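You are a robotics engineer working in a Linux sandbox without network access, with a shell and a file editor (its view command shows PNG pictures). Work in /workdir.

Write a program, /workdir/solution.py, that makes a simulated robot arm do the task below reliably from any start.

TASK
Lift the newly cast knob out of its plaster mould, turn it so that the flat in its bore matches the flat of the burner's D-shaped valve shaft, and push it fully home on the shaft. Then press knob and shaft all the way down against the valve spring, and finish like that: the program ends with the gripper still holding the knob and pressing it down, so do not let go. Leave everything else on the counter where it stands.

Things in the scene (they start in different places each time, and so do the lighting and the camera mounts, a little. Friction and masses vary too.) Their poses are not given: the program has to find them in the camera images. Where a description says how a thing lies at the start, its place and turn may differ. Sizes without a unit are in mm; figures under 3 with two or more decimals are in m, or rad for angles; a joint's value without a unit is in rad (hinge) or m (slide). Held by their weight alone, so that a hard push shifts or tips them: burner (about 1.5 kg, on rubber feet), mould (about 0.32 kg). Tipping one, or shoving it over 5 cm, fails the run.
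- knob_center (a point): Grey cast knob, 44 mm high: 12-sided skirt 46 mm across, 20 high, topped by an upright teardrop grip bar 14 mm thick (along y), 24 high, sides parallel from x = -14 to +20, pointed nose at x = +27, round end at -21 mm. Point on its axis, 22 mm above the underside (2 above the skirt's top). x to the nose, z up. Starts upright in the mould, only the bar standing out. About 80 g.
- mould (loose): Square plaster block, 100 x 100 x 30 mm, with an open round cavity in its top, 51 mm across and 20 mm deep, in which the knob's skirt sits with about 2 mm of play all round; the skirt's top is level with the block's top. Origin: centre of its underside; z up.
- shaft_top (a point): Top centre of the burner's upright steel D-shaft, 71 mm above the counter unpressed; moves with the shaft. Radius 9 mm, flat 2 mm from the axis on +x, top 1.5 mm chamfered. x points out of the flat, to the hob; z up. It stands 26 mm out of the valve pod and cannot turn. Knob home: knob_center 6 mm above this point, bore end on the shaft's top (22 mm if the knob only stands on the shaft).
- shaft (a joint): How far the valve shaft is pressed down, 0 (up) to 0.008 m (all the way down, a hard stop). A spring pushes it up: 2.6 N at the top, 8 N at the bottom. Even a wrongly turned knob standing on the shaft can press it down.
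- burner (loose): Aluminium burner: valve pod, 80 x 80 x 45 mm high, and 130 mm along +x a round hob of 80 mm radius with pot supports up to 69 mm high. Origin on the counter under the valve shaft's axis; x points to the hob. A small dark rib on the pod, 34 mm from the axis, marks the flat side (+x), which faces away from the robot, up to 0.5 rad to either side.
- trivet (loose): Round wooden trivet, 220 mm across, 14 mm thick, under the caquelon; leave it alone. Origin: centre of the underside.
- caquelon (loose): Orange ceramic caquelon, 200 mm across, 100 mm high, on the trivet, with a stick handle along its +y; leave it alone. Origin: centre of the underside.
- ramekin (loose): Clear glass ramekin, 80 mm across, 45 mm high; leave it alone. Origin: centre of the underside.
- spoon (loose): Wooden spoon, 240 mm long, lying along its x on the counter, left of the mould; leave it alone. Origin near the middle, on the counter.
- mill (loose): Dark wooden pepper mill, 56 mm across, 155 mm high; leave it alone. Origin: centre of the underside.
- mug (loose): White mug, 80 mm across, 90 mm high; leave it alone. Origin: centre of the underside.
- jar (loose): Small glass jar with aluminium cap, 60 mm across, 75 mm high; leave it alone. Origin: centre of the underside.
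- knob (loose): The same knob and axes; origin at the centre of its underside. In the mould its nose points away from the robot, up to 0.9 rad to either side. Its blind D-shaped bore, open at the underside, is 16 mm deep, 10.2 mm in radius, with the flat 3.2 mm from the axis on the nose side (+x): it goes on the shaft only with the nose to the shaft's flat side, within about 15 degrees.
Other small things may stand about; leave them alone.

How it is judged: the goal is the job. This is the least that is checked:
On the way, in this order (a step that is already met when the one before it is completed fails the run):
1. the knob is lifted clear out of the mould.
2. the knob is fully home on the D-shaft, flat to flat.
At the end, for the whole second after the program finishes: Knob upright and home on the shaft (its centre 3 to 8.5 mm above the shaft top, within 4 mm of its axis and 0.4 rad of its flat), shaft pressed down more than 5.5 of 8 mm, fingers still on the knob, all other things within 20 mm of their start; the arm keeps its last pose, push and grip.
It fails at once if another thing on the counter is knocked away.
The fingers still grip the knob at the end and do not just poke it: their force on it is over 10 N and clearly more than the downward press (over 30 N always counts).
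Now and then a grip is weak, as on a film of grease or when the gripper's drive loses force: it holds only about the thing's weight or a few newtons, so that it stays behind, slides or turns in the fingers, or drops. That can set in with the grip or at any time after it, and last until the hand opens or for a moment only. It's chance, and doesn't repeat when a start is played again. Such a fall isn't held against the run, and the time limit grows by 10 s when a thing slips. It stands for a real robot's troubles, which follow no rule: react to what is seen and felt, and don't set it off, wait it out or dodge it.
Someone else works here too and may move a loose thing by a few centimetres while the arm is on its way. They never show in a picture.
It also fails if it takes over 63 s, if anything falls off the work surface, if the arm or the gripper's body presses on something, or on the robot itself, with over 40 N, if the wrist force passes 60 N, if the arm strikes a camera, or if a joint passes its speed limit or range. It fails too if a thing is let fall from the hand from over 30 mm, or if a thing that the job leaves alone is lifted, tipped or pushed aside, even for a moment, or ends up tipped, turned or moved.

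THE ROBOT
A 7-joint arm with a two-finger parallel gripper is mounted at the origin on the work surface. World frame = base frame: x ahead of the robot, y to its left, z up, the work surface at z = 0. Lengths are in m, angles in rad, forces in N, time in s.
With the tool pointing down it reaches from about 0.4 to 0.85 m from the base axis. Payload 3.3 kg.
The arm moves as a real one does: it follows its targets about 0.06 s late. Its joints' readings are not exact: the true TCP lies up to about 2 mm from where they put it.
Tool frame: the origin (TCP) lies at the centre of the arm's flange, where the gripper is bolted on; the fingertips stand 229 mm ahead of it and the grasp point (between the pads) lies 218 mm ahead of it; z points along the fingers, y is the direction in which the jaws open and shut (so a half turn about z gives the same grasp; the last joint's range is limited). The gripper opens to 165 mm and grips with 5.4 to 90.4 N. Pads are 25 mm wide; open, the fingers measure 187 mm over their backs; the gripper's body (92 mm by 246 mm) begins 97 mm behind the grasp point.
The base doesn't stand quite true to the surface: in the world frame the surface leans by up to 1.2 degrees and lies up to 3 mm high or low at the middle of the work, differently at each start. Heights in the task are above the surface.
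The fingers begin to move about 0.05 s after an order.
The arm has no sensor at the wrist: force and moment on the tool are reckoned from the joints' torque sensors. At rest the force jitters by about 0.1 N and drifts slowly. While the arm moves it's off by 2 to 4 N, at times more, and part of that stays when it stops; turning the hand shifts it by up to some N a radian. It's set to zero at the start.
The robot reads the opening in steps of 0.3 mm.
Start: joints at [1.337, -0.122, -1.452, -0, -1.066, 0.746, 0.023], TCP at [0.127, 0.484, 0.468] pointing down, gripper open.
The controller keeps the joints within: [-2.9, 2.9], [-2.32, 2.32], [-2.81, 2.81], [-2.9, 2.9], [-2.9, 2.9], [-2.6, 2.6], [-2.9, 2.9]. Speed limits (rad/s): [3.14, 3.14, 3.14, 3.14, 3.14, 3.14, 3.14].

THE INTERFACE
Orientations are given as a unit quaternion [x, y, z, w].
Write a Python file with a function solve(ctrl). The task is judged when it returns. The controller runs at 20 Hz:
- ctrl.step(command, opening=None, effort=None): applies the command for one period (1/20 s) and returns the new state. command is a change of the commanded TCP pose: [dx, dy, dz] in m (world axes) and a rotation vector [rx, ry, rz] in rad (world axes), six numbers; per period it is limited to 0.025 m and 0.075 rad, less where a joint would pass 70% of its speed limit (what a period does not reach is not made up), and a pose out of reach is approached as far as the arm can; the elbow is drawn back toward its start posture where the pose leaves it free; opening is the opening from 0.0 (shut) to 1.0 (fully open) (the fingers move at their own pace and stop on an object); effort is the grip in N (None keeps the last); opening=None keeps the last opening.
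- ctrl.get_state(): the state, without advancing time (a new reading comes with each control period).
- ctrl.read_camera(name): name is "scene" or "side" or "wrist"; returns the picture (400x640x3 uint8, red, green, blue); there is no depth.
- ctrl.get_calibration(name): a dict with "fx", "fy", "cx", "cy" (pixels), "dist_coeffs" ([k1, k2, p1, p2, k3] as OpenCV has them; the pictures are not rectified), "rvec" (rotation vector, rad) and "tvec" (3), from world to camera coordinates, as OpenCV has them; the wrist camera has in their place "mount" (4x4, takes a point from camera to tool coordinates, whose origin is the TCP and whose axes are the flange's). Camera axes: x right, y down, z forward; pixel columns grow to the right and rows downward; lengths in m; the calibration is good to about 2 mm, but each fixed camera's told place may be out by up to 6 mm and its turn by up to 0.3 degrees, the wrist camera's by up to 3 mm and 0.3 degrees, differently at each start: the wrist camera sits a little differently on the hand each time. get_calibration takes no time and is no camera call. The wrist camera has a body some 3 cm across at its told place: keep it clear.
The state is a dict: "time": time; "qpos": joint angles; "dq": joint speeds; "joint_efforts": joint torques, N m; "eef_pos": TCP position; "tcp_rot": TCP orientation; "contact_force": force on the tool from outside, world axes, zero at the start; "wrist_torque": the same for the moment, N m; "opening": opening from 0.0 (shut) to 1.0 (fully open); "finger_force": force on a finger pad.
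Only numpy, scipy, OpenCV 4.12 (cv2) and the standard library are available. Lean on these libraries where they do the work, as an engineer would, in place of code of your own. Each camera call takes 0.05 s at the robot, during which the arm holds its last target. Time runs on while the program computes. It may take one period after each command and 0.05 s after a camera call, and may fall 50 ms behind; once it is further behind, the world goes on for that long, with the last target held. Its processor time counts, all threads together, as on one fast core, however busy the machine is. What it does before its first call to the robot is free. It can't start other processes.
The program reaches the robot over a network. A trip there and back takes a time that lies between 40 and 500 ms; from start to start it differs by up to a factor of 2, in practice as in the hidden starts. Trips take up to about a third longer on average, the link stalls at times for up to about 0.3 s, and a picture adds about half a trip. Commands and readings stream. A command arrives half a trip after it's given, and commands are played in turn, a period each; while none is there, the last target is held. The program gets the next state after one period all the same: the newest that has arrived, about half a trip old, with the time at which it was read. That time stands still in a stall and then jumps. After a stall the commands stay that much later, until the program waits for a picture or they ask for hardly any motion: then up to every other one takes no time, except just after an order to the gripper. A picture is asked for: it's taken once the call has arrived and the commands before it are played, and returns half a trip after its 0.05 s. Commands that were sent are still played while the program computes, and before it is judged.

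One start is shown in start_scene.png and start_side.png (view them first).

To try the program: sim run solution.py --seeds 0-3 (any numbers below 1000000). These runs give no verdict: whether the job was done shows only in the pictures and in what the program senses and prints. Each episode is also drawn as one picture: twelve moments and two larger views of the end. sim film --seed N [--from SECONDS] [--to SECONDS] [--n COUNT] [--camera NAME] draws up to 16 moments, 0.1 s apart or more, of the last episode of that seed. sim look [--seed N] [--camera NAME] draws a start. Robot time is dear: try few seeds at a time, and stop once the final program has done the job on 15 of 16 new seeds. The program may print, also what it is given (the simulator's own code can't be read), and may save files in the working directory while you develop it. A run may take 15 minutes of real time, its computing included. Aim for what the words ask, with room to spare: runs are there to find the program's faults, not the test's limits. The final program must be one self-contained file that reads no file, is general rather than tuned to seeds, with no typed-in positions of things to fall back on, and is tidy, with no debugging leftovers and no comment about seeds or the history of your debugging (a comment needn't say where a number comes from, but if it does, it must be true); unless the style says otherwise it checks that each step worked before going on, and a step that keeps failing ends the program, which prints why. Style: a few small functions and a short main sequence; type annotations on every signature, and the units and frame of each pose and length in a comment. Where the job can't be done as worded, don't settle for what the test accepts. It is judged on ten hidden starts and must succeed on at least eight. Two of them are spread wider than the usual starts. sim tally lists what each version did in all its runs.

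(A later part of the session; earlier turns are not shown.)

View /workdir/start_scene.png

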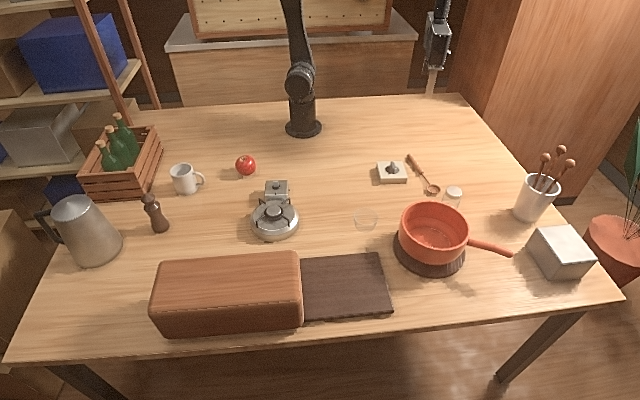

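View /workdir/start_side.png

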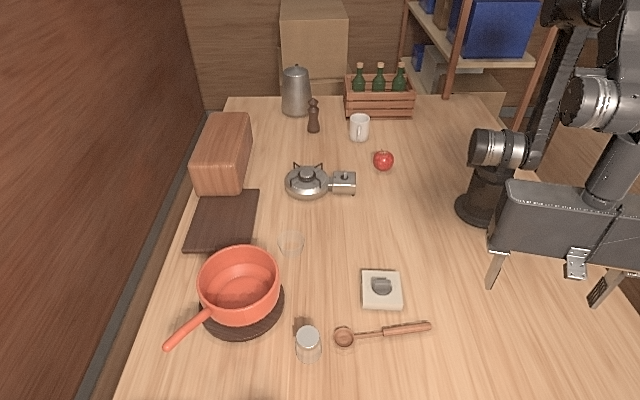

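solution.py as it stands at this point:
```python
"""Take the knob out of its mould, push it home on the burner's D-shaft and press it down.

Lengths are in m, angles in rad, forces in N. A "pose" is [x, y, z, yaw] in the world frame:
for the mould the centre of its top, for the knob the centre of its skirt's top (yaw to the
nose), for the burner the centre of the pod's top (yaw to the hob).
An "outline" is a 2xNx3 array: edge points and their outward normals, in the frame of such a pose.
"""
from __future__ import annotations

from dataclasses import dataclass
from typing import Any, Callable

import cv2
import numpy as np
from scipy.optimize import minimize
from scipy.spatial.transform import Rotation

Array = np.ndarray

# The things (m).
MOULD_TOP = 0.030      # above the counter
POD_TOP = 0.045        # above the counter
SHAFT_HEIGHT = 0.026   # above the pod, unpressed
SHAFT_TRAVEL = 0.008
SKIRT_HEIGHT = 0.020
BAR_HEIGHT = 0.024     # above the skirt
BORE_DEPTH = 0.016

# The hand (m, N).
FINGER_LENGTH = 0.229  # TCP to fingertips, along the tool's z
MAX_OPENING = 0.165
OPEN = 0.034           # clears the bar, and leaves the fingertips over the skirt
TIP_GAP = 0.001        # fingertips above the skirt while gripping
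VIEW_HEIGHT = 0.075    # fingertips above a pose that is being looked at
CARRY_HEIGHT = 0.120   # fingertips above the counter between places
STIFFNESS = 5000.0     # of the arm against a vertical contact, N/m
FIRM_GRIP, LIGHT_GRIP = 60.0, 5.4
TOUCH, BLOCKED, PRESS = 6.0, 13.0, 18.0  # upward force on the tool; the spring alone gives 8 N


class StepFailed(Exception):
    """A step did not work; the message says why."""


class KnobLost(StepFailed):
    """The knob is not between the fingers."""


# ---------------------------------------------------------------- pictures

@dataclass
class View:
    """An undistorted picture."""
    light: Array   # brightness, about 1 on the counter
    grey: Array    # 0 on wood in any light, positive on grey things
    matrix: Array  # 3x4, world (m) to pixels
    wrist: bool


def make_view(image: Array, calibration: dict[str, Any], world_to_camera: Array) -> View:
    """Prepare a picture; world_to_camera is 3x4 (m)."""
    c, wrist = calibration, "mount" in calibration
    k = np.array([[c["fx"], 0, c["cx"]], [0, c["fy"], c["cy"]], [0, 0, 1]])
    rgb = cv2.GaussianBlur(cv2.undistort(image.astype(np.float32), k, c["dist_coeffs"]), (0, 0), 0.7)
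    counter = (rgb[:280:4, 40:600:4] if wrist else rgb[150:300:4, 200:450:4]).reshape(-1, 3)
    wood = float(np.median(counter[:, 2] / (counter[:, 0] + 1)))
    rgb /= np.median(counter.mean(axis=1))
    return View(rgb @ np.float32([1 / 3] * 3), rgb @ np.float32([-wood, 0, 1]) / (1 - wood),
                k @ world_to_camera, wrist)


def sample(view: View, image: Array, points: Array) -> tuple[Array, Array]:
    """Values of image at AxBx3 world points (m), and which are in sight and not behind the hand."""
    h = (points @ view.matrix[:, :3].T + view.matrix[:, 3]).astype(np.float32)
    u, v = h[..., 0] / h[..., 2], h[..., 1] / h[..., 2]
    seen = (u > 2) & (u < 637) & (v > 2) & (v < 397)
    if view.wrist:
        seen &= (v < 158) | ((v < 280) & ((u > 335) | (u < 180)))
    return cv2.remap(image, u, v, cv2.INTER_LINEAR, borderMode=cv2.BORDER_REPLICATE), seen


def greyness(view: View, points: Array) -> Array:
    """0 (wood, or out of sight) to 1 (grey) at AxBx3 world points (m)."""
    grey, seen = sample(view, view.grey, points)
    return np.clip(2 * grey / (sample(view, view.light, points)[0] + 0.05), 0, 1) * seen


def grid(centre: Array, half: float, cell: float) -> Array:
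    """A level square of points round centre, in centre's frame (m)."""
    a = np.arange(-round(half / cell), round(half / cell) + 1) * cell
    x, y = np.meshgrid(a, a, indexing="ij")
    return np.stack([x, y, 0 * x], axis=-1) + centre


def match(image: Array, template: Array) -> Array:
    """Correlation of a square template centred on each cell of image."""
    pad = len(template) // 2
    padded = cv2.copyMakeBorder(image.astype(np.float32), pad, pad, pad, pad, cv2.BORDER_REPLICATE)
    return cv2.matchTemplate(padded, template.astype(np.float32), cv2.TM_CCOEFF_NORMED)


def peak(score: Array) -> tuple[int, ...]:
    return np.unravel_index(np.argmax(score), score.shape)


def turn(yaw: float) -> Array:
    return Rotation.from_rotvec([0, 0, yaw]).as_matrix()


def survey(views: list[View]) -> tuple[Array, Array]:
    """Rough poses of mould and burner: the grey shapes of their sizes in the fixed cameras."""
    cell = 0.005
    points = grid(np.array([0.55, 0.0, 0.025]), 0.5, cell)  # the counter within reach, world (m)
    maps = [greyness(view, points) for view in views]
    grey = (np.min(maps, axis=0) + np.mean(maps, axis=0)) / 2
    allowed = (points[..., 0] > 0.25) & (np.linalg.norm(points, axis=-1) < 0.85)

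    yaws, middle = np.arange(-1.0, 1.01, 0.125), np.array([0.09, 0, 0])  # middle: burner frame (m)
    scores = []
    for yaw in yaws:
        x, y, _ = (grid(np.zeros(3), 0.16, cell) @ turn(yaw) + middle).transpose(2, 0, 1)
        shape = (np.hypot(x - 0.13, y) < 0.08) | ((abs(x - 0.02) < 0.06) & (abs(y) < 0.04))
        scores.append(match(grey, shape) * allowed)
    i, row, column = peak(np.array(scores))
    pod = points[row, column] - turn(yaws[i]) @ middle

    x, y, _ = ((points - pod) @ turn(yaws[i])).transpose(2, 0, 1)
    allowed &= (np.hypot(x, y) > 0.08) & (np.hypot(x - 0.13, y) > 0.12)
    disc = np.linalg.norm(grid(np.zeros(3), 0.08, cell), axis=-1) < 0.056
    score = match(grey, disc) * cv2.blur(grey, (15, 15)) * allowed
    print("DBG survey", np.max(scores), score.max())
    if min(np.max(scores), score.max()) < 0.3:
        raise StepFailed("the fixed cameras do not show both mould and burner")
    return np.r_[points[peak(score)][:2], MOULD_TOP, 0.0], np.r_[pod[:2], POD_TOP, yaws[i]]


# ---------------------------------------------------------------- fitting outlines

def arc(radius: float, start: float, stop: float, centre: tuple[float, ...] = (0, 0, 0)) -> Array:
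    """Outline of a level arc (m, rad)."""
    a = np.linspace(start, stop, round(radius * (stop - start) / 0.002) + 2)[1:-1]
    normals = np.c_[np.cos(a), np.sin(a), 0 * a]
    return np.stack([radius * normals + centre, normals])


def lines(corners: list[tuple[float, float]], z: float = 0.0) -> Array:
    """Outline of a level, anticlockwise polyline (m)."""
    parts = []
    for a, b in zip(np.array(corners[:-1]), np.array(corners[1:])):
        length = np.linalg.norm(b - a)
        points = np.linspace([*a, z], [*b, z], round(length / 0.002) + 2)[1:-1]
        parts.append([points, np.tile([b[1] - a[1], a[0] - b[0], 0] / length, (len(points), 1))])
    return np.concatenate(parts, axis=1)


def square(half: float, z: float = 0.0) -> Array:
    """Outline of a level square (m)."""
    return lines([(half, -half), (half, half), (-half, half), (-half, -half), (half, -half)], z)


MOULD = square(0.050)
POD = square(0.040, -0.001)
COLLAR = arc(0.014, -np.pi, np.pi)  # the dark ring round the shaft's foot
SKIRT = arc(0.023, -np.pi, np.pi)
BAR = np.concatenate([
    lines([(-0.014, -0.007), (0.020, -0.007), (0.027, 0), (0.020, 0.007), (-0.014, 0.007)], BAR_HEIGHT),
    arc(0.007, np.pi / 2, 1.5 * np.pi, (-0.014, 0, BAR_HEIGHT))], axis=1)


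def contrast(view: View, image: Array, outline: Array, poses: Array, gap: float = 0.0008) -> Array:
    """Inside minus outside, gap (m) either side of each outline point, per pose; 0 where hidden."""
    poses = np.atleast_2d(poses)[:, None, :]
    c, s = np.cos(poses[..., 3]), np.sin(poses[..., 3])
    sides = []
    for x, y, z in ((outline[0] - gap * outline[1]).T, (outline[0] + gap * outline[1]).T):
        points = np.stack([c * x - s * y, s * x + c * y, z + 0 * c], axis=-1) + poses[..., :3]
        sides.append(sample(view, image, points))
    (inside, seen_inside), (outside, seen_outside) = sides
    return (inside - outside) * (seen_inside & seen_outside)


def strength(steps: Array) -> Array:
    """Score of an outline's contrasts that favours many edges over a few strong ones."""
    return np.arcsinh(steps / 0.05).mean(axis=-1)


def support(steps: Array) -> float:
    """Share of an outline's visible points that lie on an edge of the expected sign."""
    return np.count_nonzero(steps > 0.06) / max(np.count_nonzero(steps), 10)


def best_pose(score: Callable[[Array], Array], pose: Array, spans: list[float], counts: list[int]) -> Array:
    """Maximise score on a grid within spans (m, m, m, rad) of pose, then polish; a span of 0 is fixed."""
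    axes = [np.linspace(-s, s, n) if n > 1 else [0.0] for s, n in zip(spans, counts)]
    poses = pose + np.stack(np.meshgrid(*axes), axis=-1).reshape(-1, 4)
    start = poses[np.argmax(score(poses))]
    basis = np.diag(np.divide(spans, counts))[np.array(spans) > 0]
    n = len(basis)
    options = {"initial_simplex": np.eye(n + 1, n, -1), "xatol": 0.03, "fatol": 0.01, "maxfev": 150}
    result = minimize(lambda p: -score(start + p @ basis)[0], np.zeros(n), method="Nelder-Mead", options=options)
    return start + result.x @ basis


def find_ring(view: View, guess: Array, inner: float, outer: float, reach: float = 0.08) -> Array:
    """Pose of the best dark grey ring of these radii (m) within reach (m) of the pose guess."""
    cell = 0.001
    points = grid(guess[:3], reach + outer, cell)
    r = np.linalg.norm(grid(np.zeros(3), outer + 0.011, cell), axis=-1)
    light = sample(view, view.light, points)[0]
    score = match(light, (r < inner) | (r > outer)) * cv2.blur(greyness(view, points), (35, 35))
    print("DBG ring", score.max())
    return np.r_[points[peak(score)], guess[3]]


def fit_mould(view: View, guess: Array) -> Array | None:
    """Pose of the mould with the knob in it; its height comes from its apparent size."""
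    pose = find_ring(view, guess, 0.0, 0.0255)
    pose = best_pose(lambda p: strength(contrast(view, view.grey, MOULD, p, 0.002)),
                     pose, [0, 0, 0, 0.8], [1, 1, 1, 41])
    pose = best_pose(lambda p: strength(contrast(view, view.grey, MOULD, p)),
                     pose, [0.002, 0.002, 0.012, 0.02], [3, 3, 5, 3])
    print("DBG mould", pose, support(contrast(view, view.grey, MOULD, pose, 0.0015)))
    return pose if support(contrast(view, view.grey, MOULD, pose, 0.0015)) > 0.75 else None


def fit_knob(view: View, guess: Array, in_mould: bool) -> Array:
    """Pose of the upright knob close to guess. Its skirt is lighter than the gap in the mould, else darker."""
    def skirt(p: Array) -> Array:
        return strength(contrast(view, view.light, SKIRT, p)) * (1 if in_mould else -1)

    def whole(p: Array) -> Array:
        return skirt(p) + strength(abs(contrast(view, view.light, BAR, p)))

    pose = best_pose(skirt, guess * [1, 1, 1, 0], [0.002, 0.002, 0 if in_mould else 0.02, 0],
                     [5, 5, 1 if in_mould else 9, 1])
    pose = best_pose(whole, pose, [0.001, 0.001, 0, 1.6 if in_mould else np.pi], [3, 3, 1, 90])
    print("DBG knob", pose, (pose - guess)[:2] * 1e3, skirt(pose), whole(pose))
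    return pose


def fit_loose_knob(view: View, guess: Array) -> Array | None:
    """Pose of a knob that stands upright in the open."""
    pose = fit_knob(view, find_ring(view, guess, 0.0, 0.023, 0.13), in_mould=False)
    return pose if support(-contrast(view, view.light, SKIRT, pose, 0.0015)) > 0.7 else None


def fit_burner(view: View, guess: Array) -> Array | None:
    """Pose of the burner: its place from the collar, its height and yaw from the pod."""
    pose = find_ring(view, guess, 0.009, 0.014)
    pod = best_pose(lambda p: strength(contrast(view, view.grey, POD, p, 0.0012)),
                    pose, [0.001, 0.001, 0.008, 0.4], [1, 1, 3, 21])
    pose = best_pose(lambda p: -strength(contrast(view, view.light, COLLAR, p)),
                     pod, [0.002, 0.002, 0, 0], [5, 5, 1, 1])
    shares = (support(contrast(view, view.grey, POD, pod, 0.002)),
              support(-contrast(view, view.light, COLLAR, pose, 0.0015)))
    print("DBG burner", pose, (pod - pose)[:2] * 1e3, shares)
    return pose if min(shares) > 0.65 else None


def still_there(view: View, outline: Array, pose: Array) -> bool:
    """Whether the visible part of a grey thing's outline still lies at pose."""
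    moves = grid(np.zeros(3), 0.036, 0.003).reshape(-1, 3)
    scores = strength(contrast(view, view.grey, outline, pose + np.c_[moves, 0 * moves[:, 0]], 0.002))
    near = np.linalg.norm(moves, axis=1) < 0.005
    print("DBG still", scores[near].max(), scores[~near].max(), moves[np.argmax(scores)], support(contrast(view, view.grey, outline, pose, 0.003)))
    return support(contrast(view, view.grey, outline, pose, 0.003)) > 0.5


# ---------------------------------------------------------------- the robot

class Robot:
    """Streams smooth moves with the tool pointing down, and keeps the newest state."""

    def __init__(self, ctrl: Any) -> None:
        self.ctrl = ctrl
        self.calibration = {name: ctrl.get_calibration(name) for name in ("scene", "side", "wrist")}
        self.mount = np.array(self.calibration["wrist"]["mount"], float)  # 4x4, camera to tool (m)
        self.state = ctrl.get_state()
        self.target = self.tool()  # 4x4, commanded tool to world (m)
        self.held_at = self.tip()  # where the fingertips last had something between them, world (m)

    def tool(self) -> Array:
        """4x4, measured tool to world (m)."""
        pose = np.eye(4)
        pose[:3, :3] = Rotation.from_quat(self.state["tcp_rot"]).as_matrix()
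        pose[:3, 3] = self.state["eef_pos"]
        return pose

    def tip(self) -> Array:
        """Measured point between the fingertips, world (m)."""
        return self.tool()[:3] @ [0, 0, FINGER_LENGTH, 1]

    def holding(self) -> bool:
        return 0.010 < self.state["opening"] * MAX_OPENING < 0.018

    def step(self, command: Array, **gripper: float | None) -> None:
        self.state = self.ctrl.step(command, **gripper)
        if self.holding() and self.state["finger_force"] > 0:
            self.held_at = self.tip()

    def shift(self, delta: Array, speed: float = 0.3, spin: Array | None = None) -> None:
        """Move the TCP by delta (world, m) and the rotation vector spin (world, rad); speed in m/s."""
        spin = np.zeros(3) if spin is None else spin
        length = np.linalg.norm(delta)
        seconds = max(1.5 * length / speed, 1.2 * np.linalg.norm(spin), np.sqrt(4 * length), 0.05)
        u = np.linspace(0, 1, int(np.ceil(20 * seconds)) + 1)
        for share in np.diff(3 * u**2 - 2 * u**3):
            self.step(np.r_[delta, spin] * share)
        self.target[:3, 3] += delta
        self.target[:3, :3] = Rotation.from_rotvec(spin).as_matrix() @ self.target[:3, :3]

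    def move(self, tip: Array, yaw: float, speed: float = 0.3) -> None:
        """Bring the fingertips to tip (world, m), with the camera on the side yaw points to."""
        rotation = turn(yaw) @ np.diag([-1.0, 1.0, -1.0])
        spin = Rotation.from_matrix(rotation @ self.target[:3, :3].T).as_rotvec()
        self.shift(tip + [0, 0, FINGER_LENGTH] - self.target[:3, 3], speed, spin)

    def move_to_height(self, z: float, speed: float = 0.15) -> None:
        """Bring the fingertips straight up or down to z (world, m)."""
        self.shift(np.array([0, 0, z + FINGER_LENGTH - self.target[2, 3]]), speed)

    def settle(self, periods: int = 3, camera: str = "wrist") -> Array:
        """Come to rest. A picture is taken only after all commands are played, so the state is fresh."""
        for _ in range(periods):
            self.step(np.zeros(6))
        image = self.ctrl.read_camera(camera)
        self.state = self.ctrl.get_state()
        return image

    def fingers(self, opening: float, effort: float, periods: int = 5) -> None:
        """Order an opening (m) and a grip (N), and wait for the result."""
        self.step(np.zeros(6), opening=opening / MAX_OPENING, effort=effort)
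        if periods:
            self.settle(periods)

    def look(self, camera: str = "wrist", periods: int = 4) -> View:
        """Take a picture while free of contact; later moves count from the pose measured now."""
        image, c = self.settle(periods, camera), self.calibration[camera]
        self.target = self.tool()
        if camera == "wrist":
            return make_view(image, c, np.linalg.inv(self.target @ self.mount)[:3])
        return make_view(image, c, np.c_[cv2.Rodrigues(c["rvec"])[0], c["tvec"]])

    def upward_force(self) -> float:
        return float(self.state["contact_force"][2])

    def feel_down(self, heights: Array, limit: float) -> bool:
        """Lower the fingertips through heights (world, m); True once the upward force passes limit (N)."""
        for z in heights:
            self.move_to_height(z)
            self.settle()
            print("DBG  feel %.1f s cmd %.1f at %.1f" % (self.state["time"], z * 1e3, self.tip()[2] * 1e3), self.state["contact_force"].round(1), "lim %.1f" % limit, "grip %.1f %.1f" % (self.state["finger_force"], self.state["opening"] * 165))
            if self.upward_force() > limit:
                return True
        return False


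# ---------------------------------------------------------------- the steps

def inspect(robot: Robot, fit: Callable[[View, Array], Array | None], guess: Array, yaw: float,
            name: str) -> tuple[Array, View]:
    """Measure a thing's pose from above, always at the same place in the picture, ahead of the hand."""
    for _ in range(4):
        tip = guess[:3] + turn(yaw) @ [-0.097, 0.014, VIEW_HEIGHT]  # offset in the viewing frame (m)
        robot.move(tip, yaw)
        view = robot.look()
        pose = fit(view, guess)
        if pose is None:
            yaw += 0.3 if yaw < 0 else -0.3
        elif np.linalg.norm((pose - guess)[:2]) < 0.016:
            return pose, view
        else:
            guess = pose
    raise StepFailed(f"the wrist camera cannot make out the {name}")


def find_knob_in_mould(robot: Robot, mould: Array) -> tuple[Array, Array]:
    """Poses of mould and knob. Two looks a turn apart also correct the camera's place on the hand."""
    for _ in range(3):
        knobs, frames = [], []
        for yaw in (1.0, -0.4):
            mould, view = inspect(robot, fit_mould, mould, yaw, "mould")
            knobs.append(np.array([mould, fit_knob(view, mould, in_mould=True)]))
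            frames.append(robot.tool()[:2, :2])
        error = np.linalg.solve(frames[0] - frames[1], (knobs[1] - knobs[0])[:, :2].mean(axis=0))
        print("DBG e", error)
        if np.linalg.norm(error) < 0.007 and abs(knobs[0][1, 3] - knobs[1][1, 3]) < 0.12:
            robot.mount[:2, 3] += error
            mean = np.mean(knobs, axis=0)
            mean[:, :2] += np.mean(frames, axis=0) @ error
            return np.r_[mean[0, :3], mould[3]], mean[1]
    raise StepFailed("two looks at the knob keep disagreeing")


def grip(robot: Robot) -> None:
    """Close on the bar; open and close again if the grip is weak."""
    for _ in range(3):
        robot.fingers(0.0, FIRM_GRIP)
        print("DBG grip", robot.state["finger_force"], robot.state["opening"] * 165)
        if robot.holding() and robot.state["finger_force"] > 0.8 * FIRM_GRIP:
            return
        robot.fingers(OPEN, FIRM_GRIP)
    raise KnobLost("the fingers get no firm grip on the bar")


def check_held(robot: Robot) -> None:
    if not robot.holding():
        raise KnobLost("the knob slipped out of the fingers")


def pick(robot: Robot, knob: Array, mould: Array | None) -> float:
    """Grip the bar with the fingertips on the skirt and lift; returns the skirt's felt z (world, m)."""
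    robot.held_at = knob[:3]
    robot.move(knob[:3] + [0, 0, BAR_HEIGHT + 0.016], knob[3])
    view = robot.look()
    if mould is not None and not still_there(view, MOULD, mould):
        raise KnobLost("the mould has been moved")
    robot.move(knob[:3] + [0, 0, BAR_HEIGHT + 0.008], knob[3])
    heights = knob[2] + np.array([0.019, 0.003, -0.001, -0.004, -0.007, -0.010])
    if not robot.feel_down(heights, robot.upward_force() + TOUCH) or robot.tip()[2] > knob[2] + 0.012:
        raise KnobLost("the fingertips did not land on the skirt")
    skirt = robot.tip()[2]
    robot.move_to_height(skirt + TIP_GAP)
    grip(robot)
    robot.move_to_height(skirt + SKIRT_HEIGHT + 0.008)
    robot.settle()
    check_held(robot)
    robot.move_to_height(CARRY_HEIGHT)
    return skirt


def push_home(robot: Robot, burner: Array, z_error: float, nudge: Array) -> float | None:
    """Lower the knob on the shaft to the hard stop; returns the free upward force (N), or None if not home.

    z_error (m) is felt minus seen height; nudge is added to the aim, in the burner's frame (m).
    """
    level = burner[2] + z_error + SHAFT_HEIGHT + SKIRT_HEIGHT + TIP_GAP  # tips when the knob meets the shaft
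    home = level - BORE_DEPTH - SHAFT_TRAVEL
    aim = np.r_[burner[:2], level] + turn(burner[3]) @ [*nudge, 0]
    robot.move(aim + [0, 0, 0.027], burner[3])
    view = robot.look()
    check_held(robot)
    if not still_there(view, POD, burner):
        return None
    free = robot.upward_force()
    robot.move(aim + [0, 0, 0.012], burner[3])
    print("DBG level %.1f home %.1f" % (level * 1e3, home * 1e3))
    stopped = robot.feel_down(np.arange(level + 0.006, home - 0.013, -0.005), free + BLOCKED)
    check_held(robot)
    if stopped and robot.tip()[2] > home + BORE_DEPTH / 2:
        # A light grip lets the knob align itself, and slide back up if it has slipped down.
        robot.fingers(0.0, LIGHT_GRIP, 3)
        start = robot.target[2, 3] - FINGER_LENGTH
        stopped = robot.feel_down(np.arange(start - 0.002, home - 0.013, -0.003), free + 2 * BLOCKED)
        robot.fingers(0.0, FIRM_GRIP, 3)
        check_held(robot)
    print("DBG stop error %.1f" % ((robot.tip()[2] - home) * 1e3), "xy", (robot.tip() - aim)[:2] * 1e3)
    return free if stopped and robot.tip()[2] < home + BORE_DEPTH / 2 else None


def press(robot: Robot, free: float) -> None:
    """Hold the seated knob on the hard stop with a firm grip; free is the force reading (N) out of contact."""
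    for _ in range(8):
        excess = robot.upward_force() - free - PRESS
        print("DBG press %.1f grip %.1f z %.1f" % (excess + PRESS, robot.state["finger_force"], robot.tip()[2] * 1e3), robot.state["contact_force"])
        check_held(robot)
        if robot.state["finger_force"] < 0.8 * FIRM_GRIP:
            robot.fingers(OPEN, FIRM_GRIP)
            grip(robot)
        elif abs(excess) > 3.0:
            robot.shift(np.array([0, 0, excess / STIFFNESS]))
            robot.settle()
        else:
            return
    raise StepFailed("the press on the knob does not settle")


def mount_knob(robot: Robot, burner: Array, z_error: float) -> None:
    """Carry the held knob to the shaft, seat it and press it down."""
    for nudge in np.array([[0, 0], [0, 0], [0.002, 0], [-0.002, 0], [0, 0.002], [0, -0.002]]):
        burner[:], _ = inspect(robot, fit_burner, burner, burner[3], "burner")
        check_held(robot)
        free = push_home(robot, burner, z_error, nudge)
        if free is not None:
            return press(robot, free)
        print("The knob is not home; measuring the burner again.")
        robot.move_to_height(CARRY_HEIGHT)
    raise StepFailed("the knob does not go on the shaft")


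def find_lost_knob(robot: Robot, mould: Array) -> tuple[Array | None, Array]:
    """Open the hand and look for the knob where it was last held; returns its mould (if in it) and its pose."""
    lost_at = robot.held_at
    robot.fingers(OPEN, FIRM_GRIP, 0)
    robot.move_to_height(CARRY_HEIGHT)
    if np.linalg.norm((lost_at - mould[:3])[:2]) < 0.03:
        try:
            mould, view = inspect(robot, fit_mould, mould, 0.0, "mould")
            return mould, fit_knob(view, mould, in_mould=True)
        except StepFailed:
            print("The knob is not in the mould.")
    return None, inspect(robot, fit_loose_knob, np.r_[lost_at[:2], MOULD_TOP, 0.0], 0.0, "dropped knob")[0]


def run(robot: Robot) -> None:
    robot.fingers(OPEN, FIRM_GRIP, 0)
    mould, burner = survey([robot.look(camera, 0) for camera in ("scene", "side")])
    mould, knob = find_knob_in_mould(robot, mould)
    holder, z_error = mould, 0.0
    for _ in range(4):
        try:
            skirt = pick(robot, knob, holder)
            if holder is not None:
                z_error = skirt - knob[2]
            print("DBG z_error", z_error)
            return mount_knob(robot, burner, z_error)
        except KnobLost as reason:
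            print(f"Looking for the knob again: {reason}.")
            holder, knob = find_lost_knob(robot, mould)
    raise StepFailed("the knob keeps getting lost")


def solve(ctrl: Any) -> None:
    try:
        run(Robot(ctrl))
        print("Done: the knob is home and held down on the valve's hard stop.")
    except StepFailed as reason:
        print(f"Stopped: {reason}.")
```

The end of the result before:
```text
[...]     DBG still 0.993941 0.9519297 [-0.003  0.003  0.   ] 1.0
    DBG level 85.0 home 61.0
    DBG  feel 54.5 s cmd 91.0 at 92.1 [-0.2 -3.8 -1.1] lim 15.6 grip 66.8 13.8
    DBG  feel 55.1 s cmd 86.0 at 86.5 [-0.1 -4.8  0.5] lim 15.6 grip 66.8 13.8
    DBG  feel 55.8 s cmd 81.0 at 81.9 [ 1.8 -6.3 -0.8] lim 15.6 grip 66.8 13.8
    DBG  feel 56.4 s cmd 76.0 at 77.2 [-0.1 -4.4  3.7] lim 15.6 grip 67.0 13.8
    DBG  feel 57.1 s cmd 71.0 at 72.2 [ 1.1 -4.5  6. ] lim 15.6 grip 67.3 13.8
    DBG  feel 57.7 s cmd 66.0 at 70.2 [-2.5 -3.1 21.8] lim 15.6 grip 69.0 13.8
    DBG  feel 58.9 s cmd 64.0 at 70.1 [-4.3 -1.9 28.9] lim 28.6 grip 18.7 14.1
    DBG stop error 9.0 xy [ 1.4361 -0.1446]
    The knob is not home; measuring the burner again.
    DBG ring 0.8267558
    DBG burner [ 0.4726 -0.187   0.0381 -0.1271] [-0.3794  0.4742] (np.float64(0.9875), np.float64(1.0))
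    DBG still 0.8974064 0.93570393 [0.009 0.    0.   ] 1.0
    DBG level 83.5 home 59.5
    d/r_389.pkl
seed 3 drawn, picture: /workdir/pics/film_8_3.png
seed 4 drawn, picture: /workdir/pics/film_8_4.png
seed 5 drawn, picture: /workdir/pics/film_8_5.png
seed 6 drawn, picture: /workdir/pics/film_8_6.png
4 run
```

```bash
cd /workdir; cat > t3.py <<'E'
from solution import *
import pickle,builtins,solution
np.set_printoptions(precision=1,suppress=True,linewidth=160)
solution.print=lambda *a:None
def tool(s):
    T=np.eye(4);T[:3,:3]=Rotation.from_quat(s['tcp_rot']).as_matrix();T[:3,3]=s['eef_pos'];return T
def mk(C,n,im,s,e=(0,0)):
    c=C[n];T=tool(s)
    if n=='wrist':
        M=c['mount'].copy();M[:2,3]+=e;return make_view(im,c,np.linalg.inv(T@M)[:3])
    return make_view(im,c,np.c_[cv2.Rodrigues(c['rvec'])[0],c['tvec']])
D={'6180':([.422,-.2456,.0607-.023+.0014,.08],(0,.0011)),'3996':([.4942,-.178,.0715-.023-.0022,-.425],(.0019,.0008)),'3717':([.479,.0138,.067-.023-.0012,-.22],(.0036,.0013)),'389':([.4725,-.187,.0703-.023+.0016,-.13],(.0007,.0014)),'345788':([.4495,-.2542,.042,-.416],(-.0012,.0019))}
if __name__=='__main__':
  rows=[]
  for k,(b,e) in D.items():
    C,P,L=pickle.load(open(f'd/r_{k}.pkl','rb'));b=np.array(b);print(k);row=[]
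    for i,p in enumerate(P):
        tip=tool(p[2])[:3]@[0,0,.229,1]
        d=np.linalg.norm((tip-b[:3])[:2])
        if p[0]=='wrist' and .08<d<.125 and tip[2]>.09:
            v=mk(C,*p,e);pose=find_ring(v,b,.009,.014)
            pod=best_pose(lambda p: strength(contrast(v,v.grey,square(.038),p,.0012)),pose,[.001,.001,.008,.4],[1,1,3,21])
            col=best_pose(lambda p:-strength(contrast(v,v.light,COLLAR,p,.0005)),pod,[.002,.002,.012,0],[5,5,5,1])
            col0=best_pose(lambda p:-strength(contrast(v,v.light,COLLAR,p,.0005)),np.r_[pod[:2],b[2],pod[3]],[.002,.002,0,0],[5,5,1,1])
            rib=np.concatenate([lines([(.030,.002),(.030,-.002),(.038,-.002)],.001),lines([(.038,.002),(.030,.002)],.001)],1)
            print(i,'pod',((pod-b)*1e3),'col',(col-b)[:3]*1e3,(col0-b)[:2]*1e3)
            if len(row)<1: row.append(cv2.resize(p[1][20:170,245:395,::-1],None,fx=2.5,fy=2.5,interpolation=cv2.INTER_CUBIC))
        elif p[0]=='wrist' and d<.01 and tip[2]>.09 and len(row)==1: row.append(cv2.resize(p[1][:300,190:490,::-1],None,fx=1.25,fy=1.25,interpolation=cv2.INTER_CUBIC))
    rows.append(np.vstack(row))
  cv2.imwrite('m1.png',np.hstack(rows))
E
python3 t3.py
```

View /workdir/m1.png

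```text
6180
11 pod [-1.2  1.1 -3.2 -0.9] col [-1.3 -0.2  4.8] [-1.   0.3]
12 pod [-1.6 -1.1 -1.9 -3. ] col [-1.8 -2.1  4.8] [-1.4 -2.2]
23 pod [-1.8  0.7 -2.9 -0.2] col [-2.  -0.3  4.2] [-1.8 -0.3]
33 pod [ 0.6  0.5 -1.7  0.8] col [ 0.3 -0.6  4.8] [ 0.8 -0.6]
40 pod [-1.9  1.  -2.6 -0.3] col [-2.  -0.   3.5] [-1.8  0. ]
50 pod [-0.2  0.7 -2.6  1.7] col [-0.5 -0.2  4.1] [-0.  -0.3]
3996
10 pod [-0.1  3.   0.4  7.7] col [-0.   2.4 -1. ] [-0.2  2.4]
11 pod [-1.3  1.4  0.4 -0.9] col [-1.6  0.7  0.3] [-1.5  0.6]
21 pod [-1.   1.1 -0.3 -3.7] col [-1.2  0.5 -0.5] [-1.2  0.5]
32 pod [-0.6  1.9 -0.1  2.5] col [-0.7  1.4 -0.8] [-0.8  1.3]
44 pod [-0.5  2.   0.1  3.8] col [-0.6  1.4 -0.4] [-0.6  1.3]
54 pod [-0.   2.1  0.4  2.4] col [-0.3  1.4 -1. ] [-0.3  1.5]
3717
10 pod [-1.9  2.6 -0.2 -1.9] col [-1.7  2.   1.4] [-1.5  2.1]
20 pod [-2.1  1.3  0.2 -5. ] col [-1.5  0.5  1.8] [-1.3  0.4]
31 pod [-1.7  1.   0.5 -2.2] col [-1.5  0.4  2.7] [-1.3  0.3]
42 pod [-1.9  1.1  0.1 -1.4] col [-1.6  0.4  2.8] [-1.4  0.3]
52 pod [-2.   1.3 -0.8 -6.4] col [-1.8  0.4  2.2] [-1.6  0.4]
389
13 pod [-1.6  0.1  5.1  0.5] col [-0.5  0.2  1.9] [-0.2  0.4]
24 pod [-1.7  1.1  4.  12. ] col [-0.9  0.4  1.5] [-0.8  0.5]
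35 pod [-2.3  0.8  4.3 -8.1] col [-1.1  0.3  2.4] [-0.9  0.2]
46 pod [-1.6  1.   3.   9.4] col [-1.1  0.5  2.2] [-0.9  0.4]
57 pod [-1.3  0.9  3.7  7.7] col [-0.6  0.1  2.3] [-0.5  0.1]
68 pod [-1.4  0.9  2.7  6.4] col [-1.1  0.2  2.3] [-1.   0.2]
345788
9 pod [ 0.9  0.4 -1.3  5.6] col [ 0.6 -0.4 -5.1] [ 0.3 -0.3]
```

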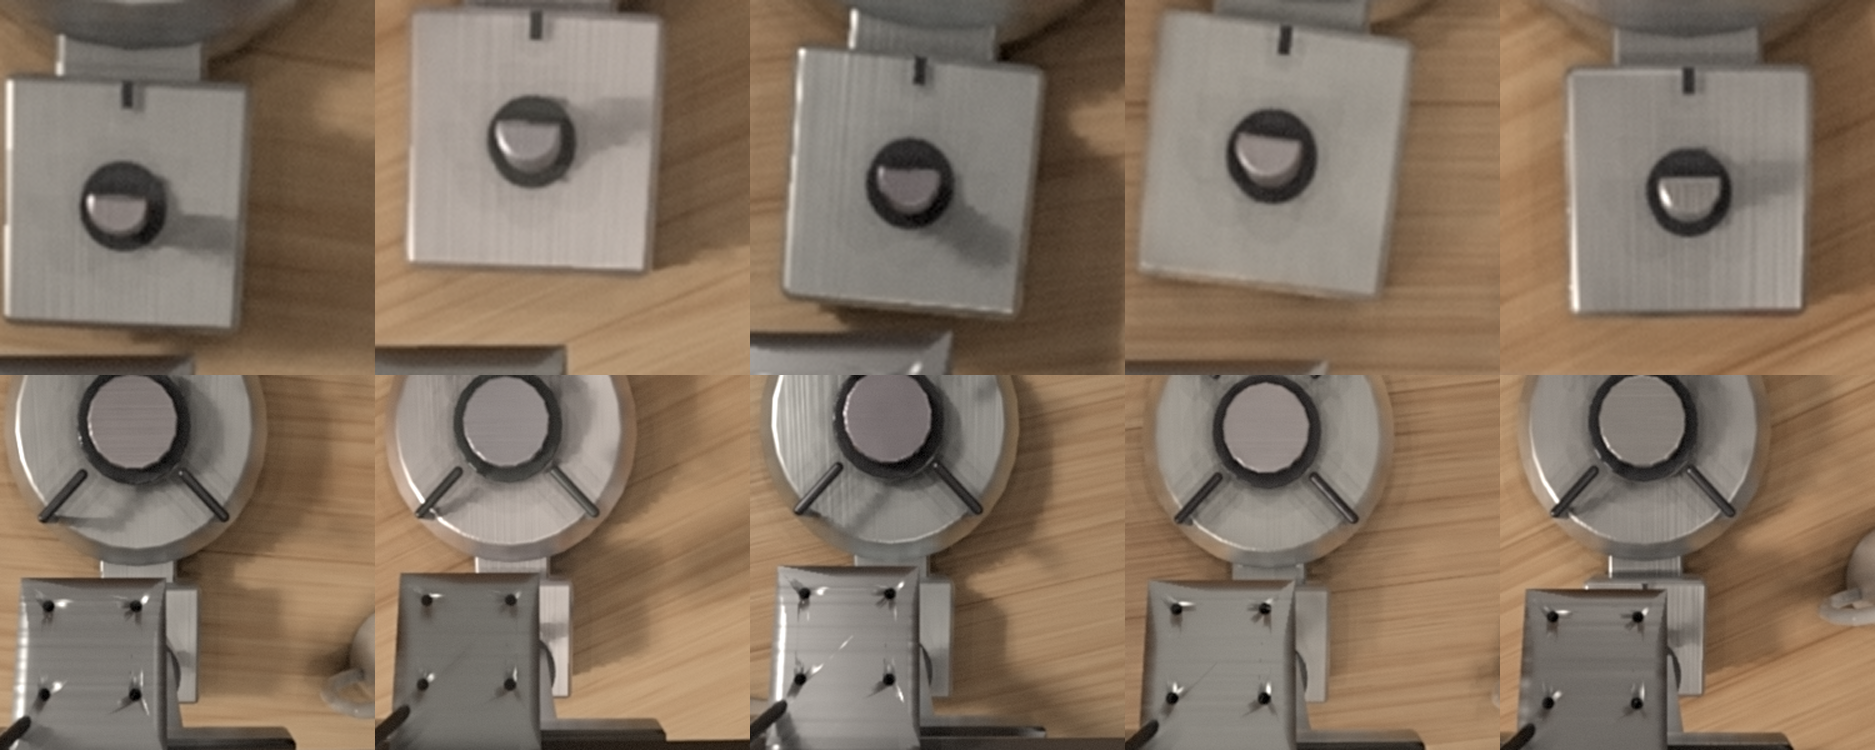

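```bash
cd /workdir; cat > t4.py <<'E'
from t3 import *
np.set_printoptions(precision=2)
for k,idx in (('6180',(11,12)),('3996',(10,11)),('3717',(10,))):
    C,P,L=pickle.load(open(f'd/r_{k}.pkl','rb'))
    for i in idx:
        s=P[i][2];T=tool(s);print(k,i,s['time'],s['dq']*1e3,s['qpos'])
        for c,_,st in L:
            if -0.75<st['time']-s['time']<.35:
                Q=tool(st);print('  %.2f'%(st['time']-s['time']),c[:3]*1e3,(Q-T)[:3,3]*1e3,((Q-T)@[0,0,.3,1])[:3]*1e3)
E
python3 t4.py
```

```text
6180 11 16.9167 [ 8.15  1.85  1.63 -2.87  1.23 -0.05 -0.75] [-0.64 -0.31 -1.83 -0.   -1.08  0.54 -0.77]
  -0.71 [0. 0. 0.] [-4.06 32.86 -0.99] [-4.42 32.92 -0.99]
  -0.62 [0. 0. 0.] [-3.71 21.56 -1.  ] [-4.09 21.62 -1.  ]
  -0.57 [0. 0. 0.] [-3.53 15.8  -0.99] [-3.92 15.88 -0.99]
  0.04 [-0.39  0.94 -0.99] [ 0.05 -0.02  0.02] [ 0.08 -0.03  0.02]
  0.09 [-1.02  2.48 -2.62] [ 0.09 -0.01 -0.01] [ 0.14 -0.01 -0.01]
  0.14 [-1.45  3.51 -3.71] [ 0.12 -0.03  0.02] [ 0.18 -0.05  0.02]
  0.18 [-1.66  4.02 -4.25] [ 0.13 -0.05  0.02] [ 0.18 -0.07  0.02]
  0.23 [-1.66  4.02 -4.25] [ 0.14 -0.06  0.  ] [ 0.19 -0.08  0.  ]
  0.31 [-1.45  3.51 -3.71] [ 0.13 -0.08  0.02] [ 0.2  -0.09  0.02]
6180 12 18.025 [  0.22  -0.78   0.18  -0.18  -0.06 -11.26   0.51] [-0.61 -0.35 -1.91  0.   -1.08  0.5  -0.74]
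  -0.71 [-0.39  0.94 -0.99] [  9.14 -21.45  23.35] [  8.53 -21.35  23.35]
  -0.69 [0. 0. 0.] [  9.14 -21.48  23.35] [  8.54 -21.39  23.35]
  -0.64 [0. 0. 0.] [  8.88 -21.21  22.71] [  8.74 -21.47  22.71]
  -0.59 [0. 0. 0.] [  7.48 -19.71  20.2 ] [  7.64 -20.19  20.21]
  -0.54 [0. 0. 0.] [  5.63 -16.69  16.3 ] [  5.75 -17.27  16.3 ]
  0.01 [ 1.65 -0.09  0.  ] [ 0.03 -0.   -0.03] [ 0.06 -0.   -0.03]
  0.04 [ 4.59 -0.26  0.  ] [ 0.07 -0.05 -0.04] [ 0.2  -0.12 -0.04]
  0.09 [ 7.   -0.39  0.01] [ 0.01 -0.06 -0.02] [ 0.1  -0.1  -0.02]
  0.15 [ 8.87 -0.5   0.01] [-0.09 -0.12 -0.05] [-0.1  -0.1  -0.05]
  0.20 [10.21 -0.57  0.01] [-0.22 -0.16 -0.02] [-0.36 -0.06 -0.02]
  0.28 [11.01 -0.61  0.01] [-0.38 -0.25 -0.01] [-0.68 -0.11 -0.01]
  0.33 [11.28 -0.63  0.01] [-0.46 -0.29 -0.02] [-0.87 -0.1  -0.02]
3996 10 16.2083 [ 4.2   0.54 -0.26  0.36  0.15 -3.54 -0.34] [-0.3  -0.33 -1.84  0.   -1.09  0.53  0.08]
  -0.73 [-0.2  -0.56  0.  ] [11.41 31.64  0.71] [11.01 31.12  0.71]
  -0.67 [0. 0. 0.] [ 8.28 23.26  0.68] [ 7.84 22.74  0.68]
  -0.62 [0. 0. 0.] [ 5.95 16.93  0.7 ] [ 5.5 16.4  0.7]
  -0.58 [0. 0. 0.] [ 4.56 13.17  0.69] [ 4.14 12.62  0.68]
  -0.53 [0. 0. 0.] [2.9  8.39 0.6 ] [2.58 7.84 0.6 ]
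  0.05 [ 1.14  0.42 -0.94] [ 0.07  0.05 -0.  ] [ 0.12  0.05 -0.  ]
  0.07 [ 2.85  1.05 -2.35] [ 0.1   0.09 -0.01] [ 0.18  0.07 -0.01]
  0.12 [ 3.7   1.37 -3.06] [ 0.19  0.14 -0.  ] [ 0.33  0.1  -0.  ]
  0.21 [ 3.7   1.37 -3.06] [0.28 0.21 0.03] [0.52 0.13 0.03]
  0.26 [ 2.85  1.05 -2.35] [0.33 0.24 0.04] [0.61 0.14 0.04]
  0.28 [ 1.14  0.42 -0.94] [0.34 0.26 0.05] [0.63 0.17 0.05]
  0.32 [0. 0. 0.] [0.35 0.26 0.02] [0.64 0.16 0.02]
3996 11 17.1917 [ 0.09 -0.84  5.16 -2.54 -0.48  1.91 -5.61] [-0.27 -0.28 -1.84 -0.   -1.07  0.53  0.1 ]
  -0.73 [ 2.85  1.05 -2.35] [-15.35  -5.74  13.6 ] [-13.93  -5.25  13.6 ]
  -0.70 [ 1.14  0.42 -0.94] [-15.34  -5.72  13.61] [-13.9   -5.22  13.61]
  -0.66 [0. 0. 0.] [-15.33  -5.73  13.59] [-13.89  -5.23  13.59]
  -0.61 [0. 0. 0.] [-15.25  -5.67  13.6 ] [-13.79  -5.2   13.6 ]
  -0.58 [0. 0. 0.] [-15.02  -5.54  13.43] [-13.56  -5.06  13.43]
  -0.56 [0. 0. 0.] [-14.5  -5.3  13. ] [-13.07  -4.82  13.  ]
  0.05 [ 1.39 -0.86  0.04] [ 0.07 -0.    0.11] [ 0.14 -0.03  0.11]
  0.10 [ 3.87 -2.39  0.13] [ 0.1  -0.02  0.18] [ 0.2  -0.04  0.18]
  0.15 [ 5.89 -3.65  0.19] [ 0.12 -0.03  0.23] [ 0.26 -0.07  0.23]
  0.20 [ 7.47 -4.62  0.24] [ 0.14 -0.05  0.28] [ 0.31 -0.1   0.28]
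  0.21 [ 8.6  -5.32  0.28] [ 0.13 -0.07  0.25] [ 0.28 -0.1   0.25]
  0.26 [ 9.27 -5.74  0.3 ] [ 0.14 -0.09  0.28] [ 0.3  -0.14  0.28]
  0.31 [ 9.5  -5.88  0.31] [ 0.25 -0.16  0.47] [ 0.38 -0.2   0.47]
3717 10 14.95 [ 0.54 -0.3  -4.62  0.56 -0.92 -4.31  4.49] [ 0.11 -0.41 -1.9   0.   -1.12  0.53  0.24]
  -0.72 [-0.25 -1.66  0.  ] [10.4  63.24  1.65] [11.24 63.48  1.65]
  -0.70 [0. 0. 0.] [ 9.72 58.94  1.65] [10.53 59.17  1.65]
  -0.65 [0. 0. 0.] [ 7.74 46.08  1.71] [ 8.43 46.25  1.71]
  -0.60 [0. 0. 0.] [ 5.72 33.75  1.74] [ 5.95 33.8   1.74]
  -0.56 [0. 0. 0.] [ 4.05 23.87  1.76] [ 3.61 23.8   1.76]
  0.06 [ 1.56 -0.27 -0.29] [ 0.01  0.01 -0.12] [ 0.04  0.03 -0.12]
  0.11 [ 4.35 -0.75 -0.82] [ 0.    0.03 -0.23] [ 0.05  0.04 -0.23]
  0.13 [ 6.63 -1.14 -1.24] [-0.    0.03 -0.24] [ 0.06  0.04 -0.24]
  0.16 [ 8.4  -1.44 -1.58] [ 0.    0.02 -0.26] [ 0.08  0.03 -0.26]
  0.21 [ 9.66 -1.66 -1.82] [-0.01  0.04 -0.33] [ 0.05  0.06 -0.33]
  0.30 [10.42 -1.79 -1.96] [-0.01  0.03 -0.36] [ 0.07  0.06 -0.36]
  0.31 [10.68 -1.84 -2.01] [ 0.01  0.04 -0.36] [ 0.09  0.06 -0.36]
  0.31 [10.42 -1.79 -1.96] [ 0.01  0.04 -0.36] [ 0.09  0.06 -0.36]
```

```bash
cd /workdir; sed -i 's/POD = square(0.040, -0.001)/POD = square(0.038)/; s/np.diff(3 \* u\*\*2 - 2 \* u\*\*3)/np.diff(u**3 * (10 - 15 * u + 6 * u**2))/; s/max(1.5 \* length \/ speed, 1.2 \* np.linalg.norm(spin), np.sqrt(4 \* length), 0.05)/max(length \/ speed, 1.4 * np.linalg.norm(spin), np.sqrt(4 * length), 0.05)/; s/speed: float = 0.3/speed: float = 0.22/; s/speed: float = 0.15/speed: float = 0.1/' solution.py
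cat > x.py <<'E'

def solve(ctrl):
    r=Robot(ctrl);r.fingers(.014,60,0)
    m,b=survey([r.look(c,0) for c in ('scene','side')])
    r.move(b[:3]+[-.1,.2,.1],b[3])
    b,_=inspect(r,fit_burner,b,b[3],'b')
    tip=b[:3]+turn(b[3])@[-.097,.014,.075]
    for d in ([0,.2,0],[0,-.05,0.03],[.1,0,0],[-.04,0,0],[0,.08,0],[0,0,.05]):
        r.move(tip+d,b[3])
        if d==[0,.08,0]: fit_burner(r.look(periods=12),b)
        r.move(tip,b[3]);print(d);T=[]
        for i in range(20): r.step(np.zeros(6));T.append(r.tip()-tip)
        print((np.array(T)[6:]*1e3).T.round(1))
        fit_burner(r.look(periods=0),b)
E
cat solution.py x.py rec.py > dev.py; sim run dev.py --seeds 3 | grep -v ring
```

```text
seed 3: ran (25.02 s)
  peaks (forces smoothed over 0.04 s; joint_speed as a share of its limit): {'wrist_N': 9.53, 'joint_speed': 0.42}; upsets: ['burner was moved 25 mm at 3.4 s']
  printed:
    DBG survey 0.88629234 0.8612181
    DBG burner [ 0.4205 -0.2462  0.0359  0.077 ] [-0.3219  0.6349] (np.float64(0.9671052631578947), np.float64(1.0))
    DBG burner [ 0.42   -0.2481  0.0368  0.0749] [-0.4904  0.9098] (np.float64(0.9736842105263158), np.float64(1.0))
    [0, 0.2, 0]
    [[-3.6 -3.4 -3.  -2.6 -1.7 -1.1 -0.9 -0.8 -0.7 -0.7 -0.7 -0.7 -0.6 -0.6]
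     [-0.2 -0.8 -0.6 -0.3  0.3  0.7  0.6  0.6  0.6  0.5  0.6  0.6  0.5  0.5]
     [-1.8 -1.5 -1.2 -1.  -0.6 -0.4 -0.3 -0.3 -0.3 -0.3 -0.3 -0.3 -0.3 -0.3]]
    DBG burner [ 0.42   -0.2481  0.0372  0.074 ] [-0.5443  0.8736] (np.float64(0.9802631578947368), np.float64(1.0))
    [0, -0.05, 0.03]
    [[-0.7 -0.6 -0.2  0.2  1.2  1.3  1.   0.9  0.8  0.6  0.3  0.1 -0.  -0.1]
     [ 1.   1.   1.1  0.4 -0.6 -0.7 -0.9 -1.  -1.1 -1.1 -1.  -1.  -0.9 -0.9]
     [ 0.3  0.2  0.1  0.2  0.3  0.3  0.2  0.2  0.2  0.1  0.1  0.1  0.1  0. ]]
    DBG burner [ 0.4201 -0.2482  0.0369  0.0731] [-0.5773  0.9395] (np.float64(0.9736842105263158), np.float64(1.0))
    [0.1, 0, 0]
    [[-0.1 -0.1  0.4  0.8  1.4  1.7  1.6  1.5  1.5  1.4  1.3  1.2  1.2  1.1]
     [-0.1  0.1  0.2  0.2 -0.2 -0.4 -0.2 -0.2 -0.3 -0.3 -0.3 -0.3 -0.3 -0.4]
     [ 1.1  0.8  0.6  0.5  0.4  0.3  0.2  0.1  0.1  0.1  0.  -0.  -0.  -0.1]]
    DBG burner [ 0.4202 -0.2482  0.037   0.0756] [-0.6529  0.9785] (np.float64(0.9671052631578947), np.float64(1.0))
    [-0.04, 0, 0]
    [[-1.4 -0.1 -0.4 -0.5 -0.6 -0.6 -0.6 -0.6 -0.6 -0.6 -0.6 -0.7 -0.8 -0.9]
     [ 0.9  1.3  1.6  1.7  1.6  1.5  1.4  1.4  1.3  1.2  1.2  1.1  1.   1. ]
     [-1.  -0.9 -0.9 -0.6 -0.4 -0.2 -0.1 -0.1 -0.   0.1  0.1  0.1  0.1  0.1]]
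    DBG burner [ 0.4202 -0.2482  0.0364  0.0743] [-0.3951  1.0245] (np.float64(0.9671052631578947), np.float64(1.0))
    DBG burner [ 0.4195 -0.2496  0.0388  0.078 ] [-0.4629  2.2232] (np.float64(0.9736842105263158), np.float64(0.8636363636363636))
    [0, 0.08, 0]
    [[-2.7 -2.5 -2.2 -1.8 -1.2 -0.8 -0.7 -0.6 -0.6 -0.5 -0.5 -0.5 -0.5 -0.5]
     [-0.7 -0.4 -0.   0.4  0.9  1.   1.   1.   1.   1.   1.   0.9  1.   0.9]
     [-1.  -0.8 -0.6 -0.4 -0.3 -0.2 -0.1 -0.  -0.  -0.  -0.  -0.  -0.  -0. ]]
    DBG burner [ 0.4201 -0.2482  0.037   0.0772] [-0.5481  0.9555] (np.float64(0.9736842105263158), np.float64(1.0))
    [0, 0, 0.05]
    [[-1.3 -1.2 -0.7 -0.3 -0.3 -0.3 -0.2 -0.3 -0.3 -0.3 -0.3 -0.2 -0.2 -0.3]
     [ 0.2  0.1 -0.3 -0.6 -0.6 -0.7 -0.6 -0.7 -0.7 -0.7 -0.7 -0.7 -0.7 -0.7]
     [ 1.5  0.5  0.5  0.5  0.5  0.5  0.5  0.5  0.4  0.4  0.3  0.3  0.3  0.3]]
    DBG burner [ 0.42   -0.2481  0.0371  0.0733] [-0.4778  0.9082] (np.float64(0.9736842105263158), np.float64(1.0))
    d/r_6180.pkl
seed 3 drawn, picture: /workdir/pics/film_9_3.png
1 run
```

```bash
cd /workdir; cat > t5.py <<'E'
from t3 import *
for k,(b,e) in list(D.items())[1:]:
    C,P,L=pickle.load(open(f'd/r_{k}.pkl','rb'));b=np.array(b);print(k)
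    for i,p in enumerate(P):
        tip=tool(p[2])[:3]@[0,0,.229,1]
        d=np.linalg.norm((tip-b[:3])[:2])
        if p[0]=='wrist' and d<.01 and tip[2]>.098:
            v=mk(C,*p,e);g=b+np.r_[turn(b[3])@[.13,0,.005],0]
            pose=find_ring(v,g,.024,.031)
            o=best_pose(lambda p:-strength(contrast(v,v.light,arc(.031,-np.pi,np.pi),p)),pose,[.002,.002,.03,0],[3,3,9,1])
            print(i,turn(-b[3])@(pose-g)[:3]*1e3,turn(-b[3])@(o-g)[:3]*1e3)
E
python3 t5.py
```

```text
3996
12 [0.6 3.6 0. ] [-1.6  2.1  4.4]
22 [0.6 3.6 0. ] [-1.4  2.4  5.1]
33 [-2.1  2.3  0. ] [-4.1  2.   3.3]
45 [-2.1  2.3  0. ] [-3.7  2.   4.2]
55 [-0.3  3.1  0. ] [-2.7  2.2  3. ]
3717
11 [-0.7  2.9  0. ] [-2.7  2.9  1. ]
21 [-1.6  2.7  0. ] [-3.1  2.7  3.9]
32 [-1.6  2.7  0. ] [-3.4  2.6  2.4]
43 [-0.4  2.   0. ] [-2.3  1.7  5.3]
53 [-1.6  2.7  0. ] [-3.5  2.8  3.9]
389
14 [-1.1  0.9  0. ] [-3.3  0.6  1.8]
25 [-0.1  1.   0. ] [-1.4  0.7  3.6]
36 [0.7 2.1 0. ] [-1.1  0.9  4.7]
47 [-1.3  1.9  0. ] [-3.1  1.2  2.6]
58 [0.9 1.1 0. ] [-0.7  0.9  4.4]
69 [0.9 1.1 0. ] [-0.5  0.4  4.4]
345788
10 [ 1.7 -1.4  0. ] [ 0.7 -2.2  1.2]
11 [-0.5 -1.3  0. ] [-1.8 -1.6  0.5]
```

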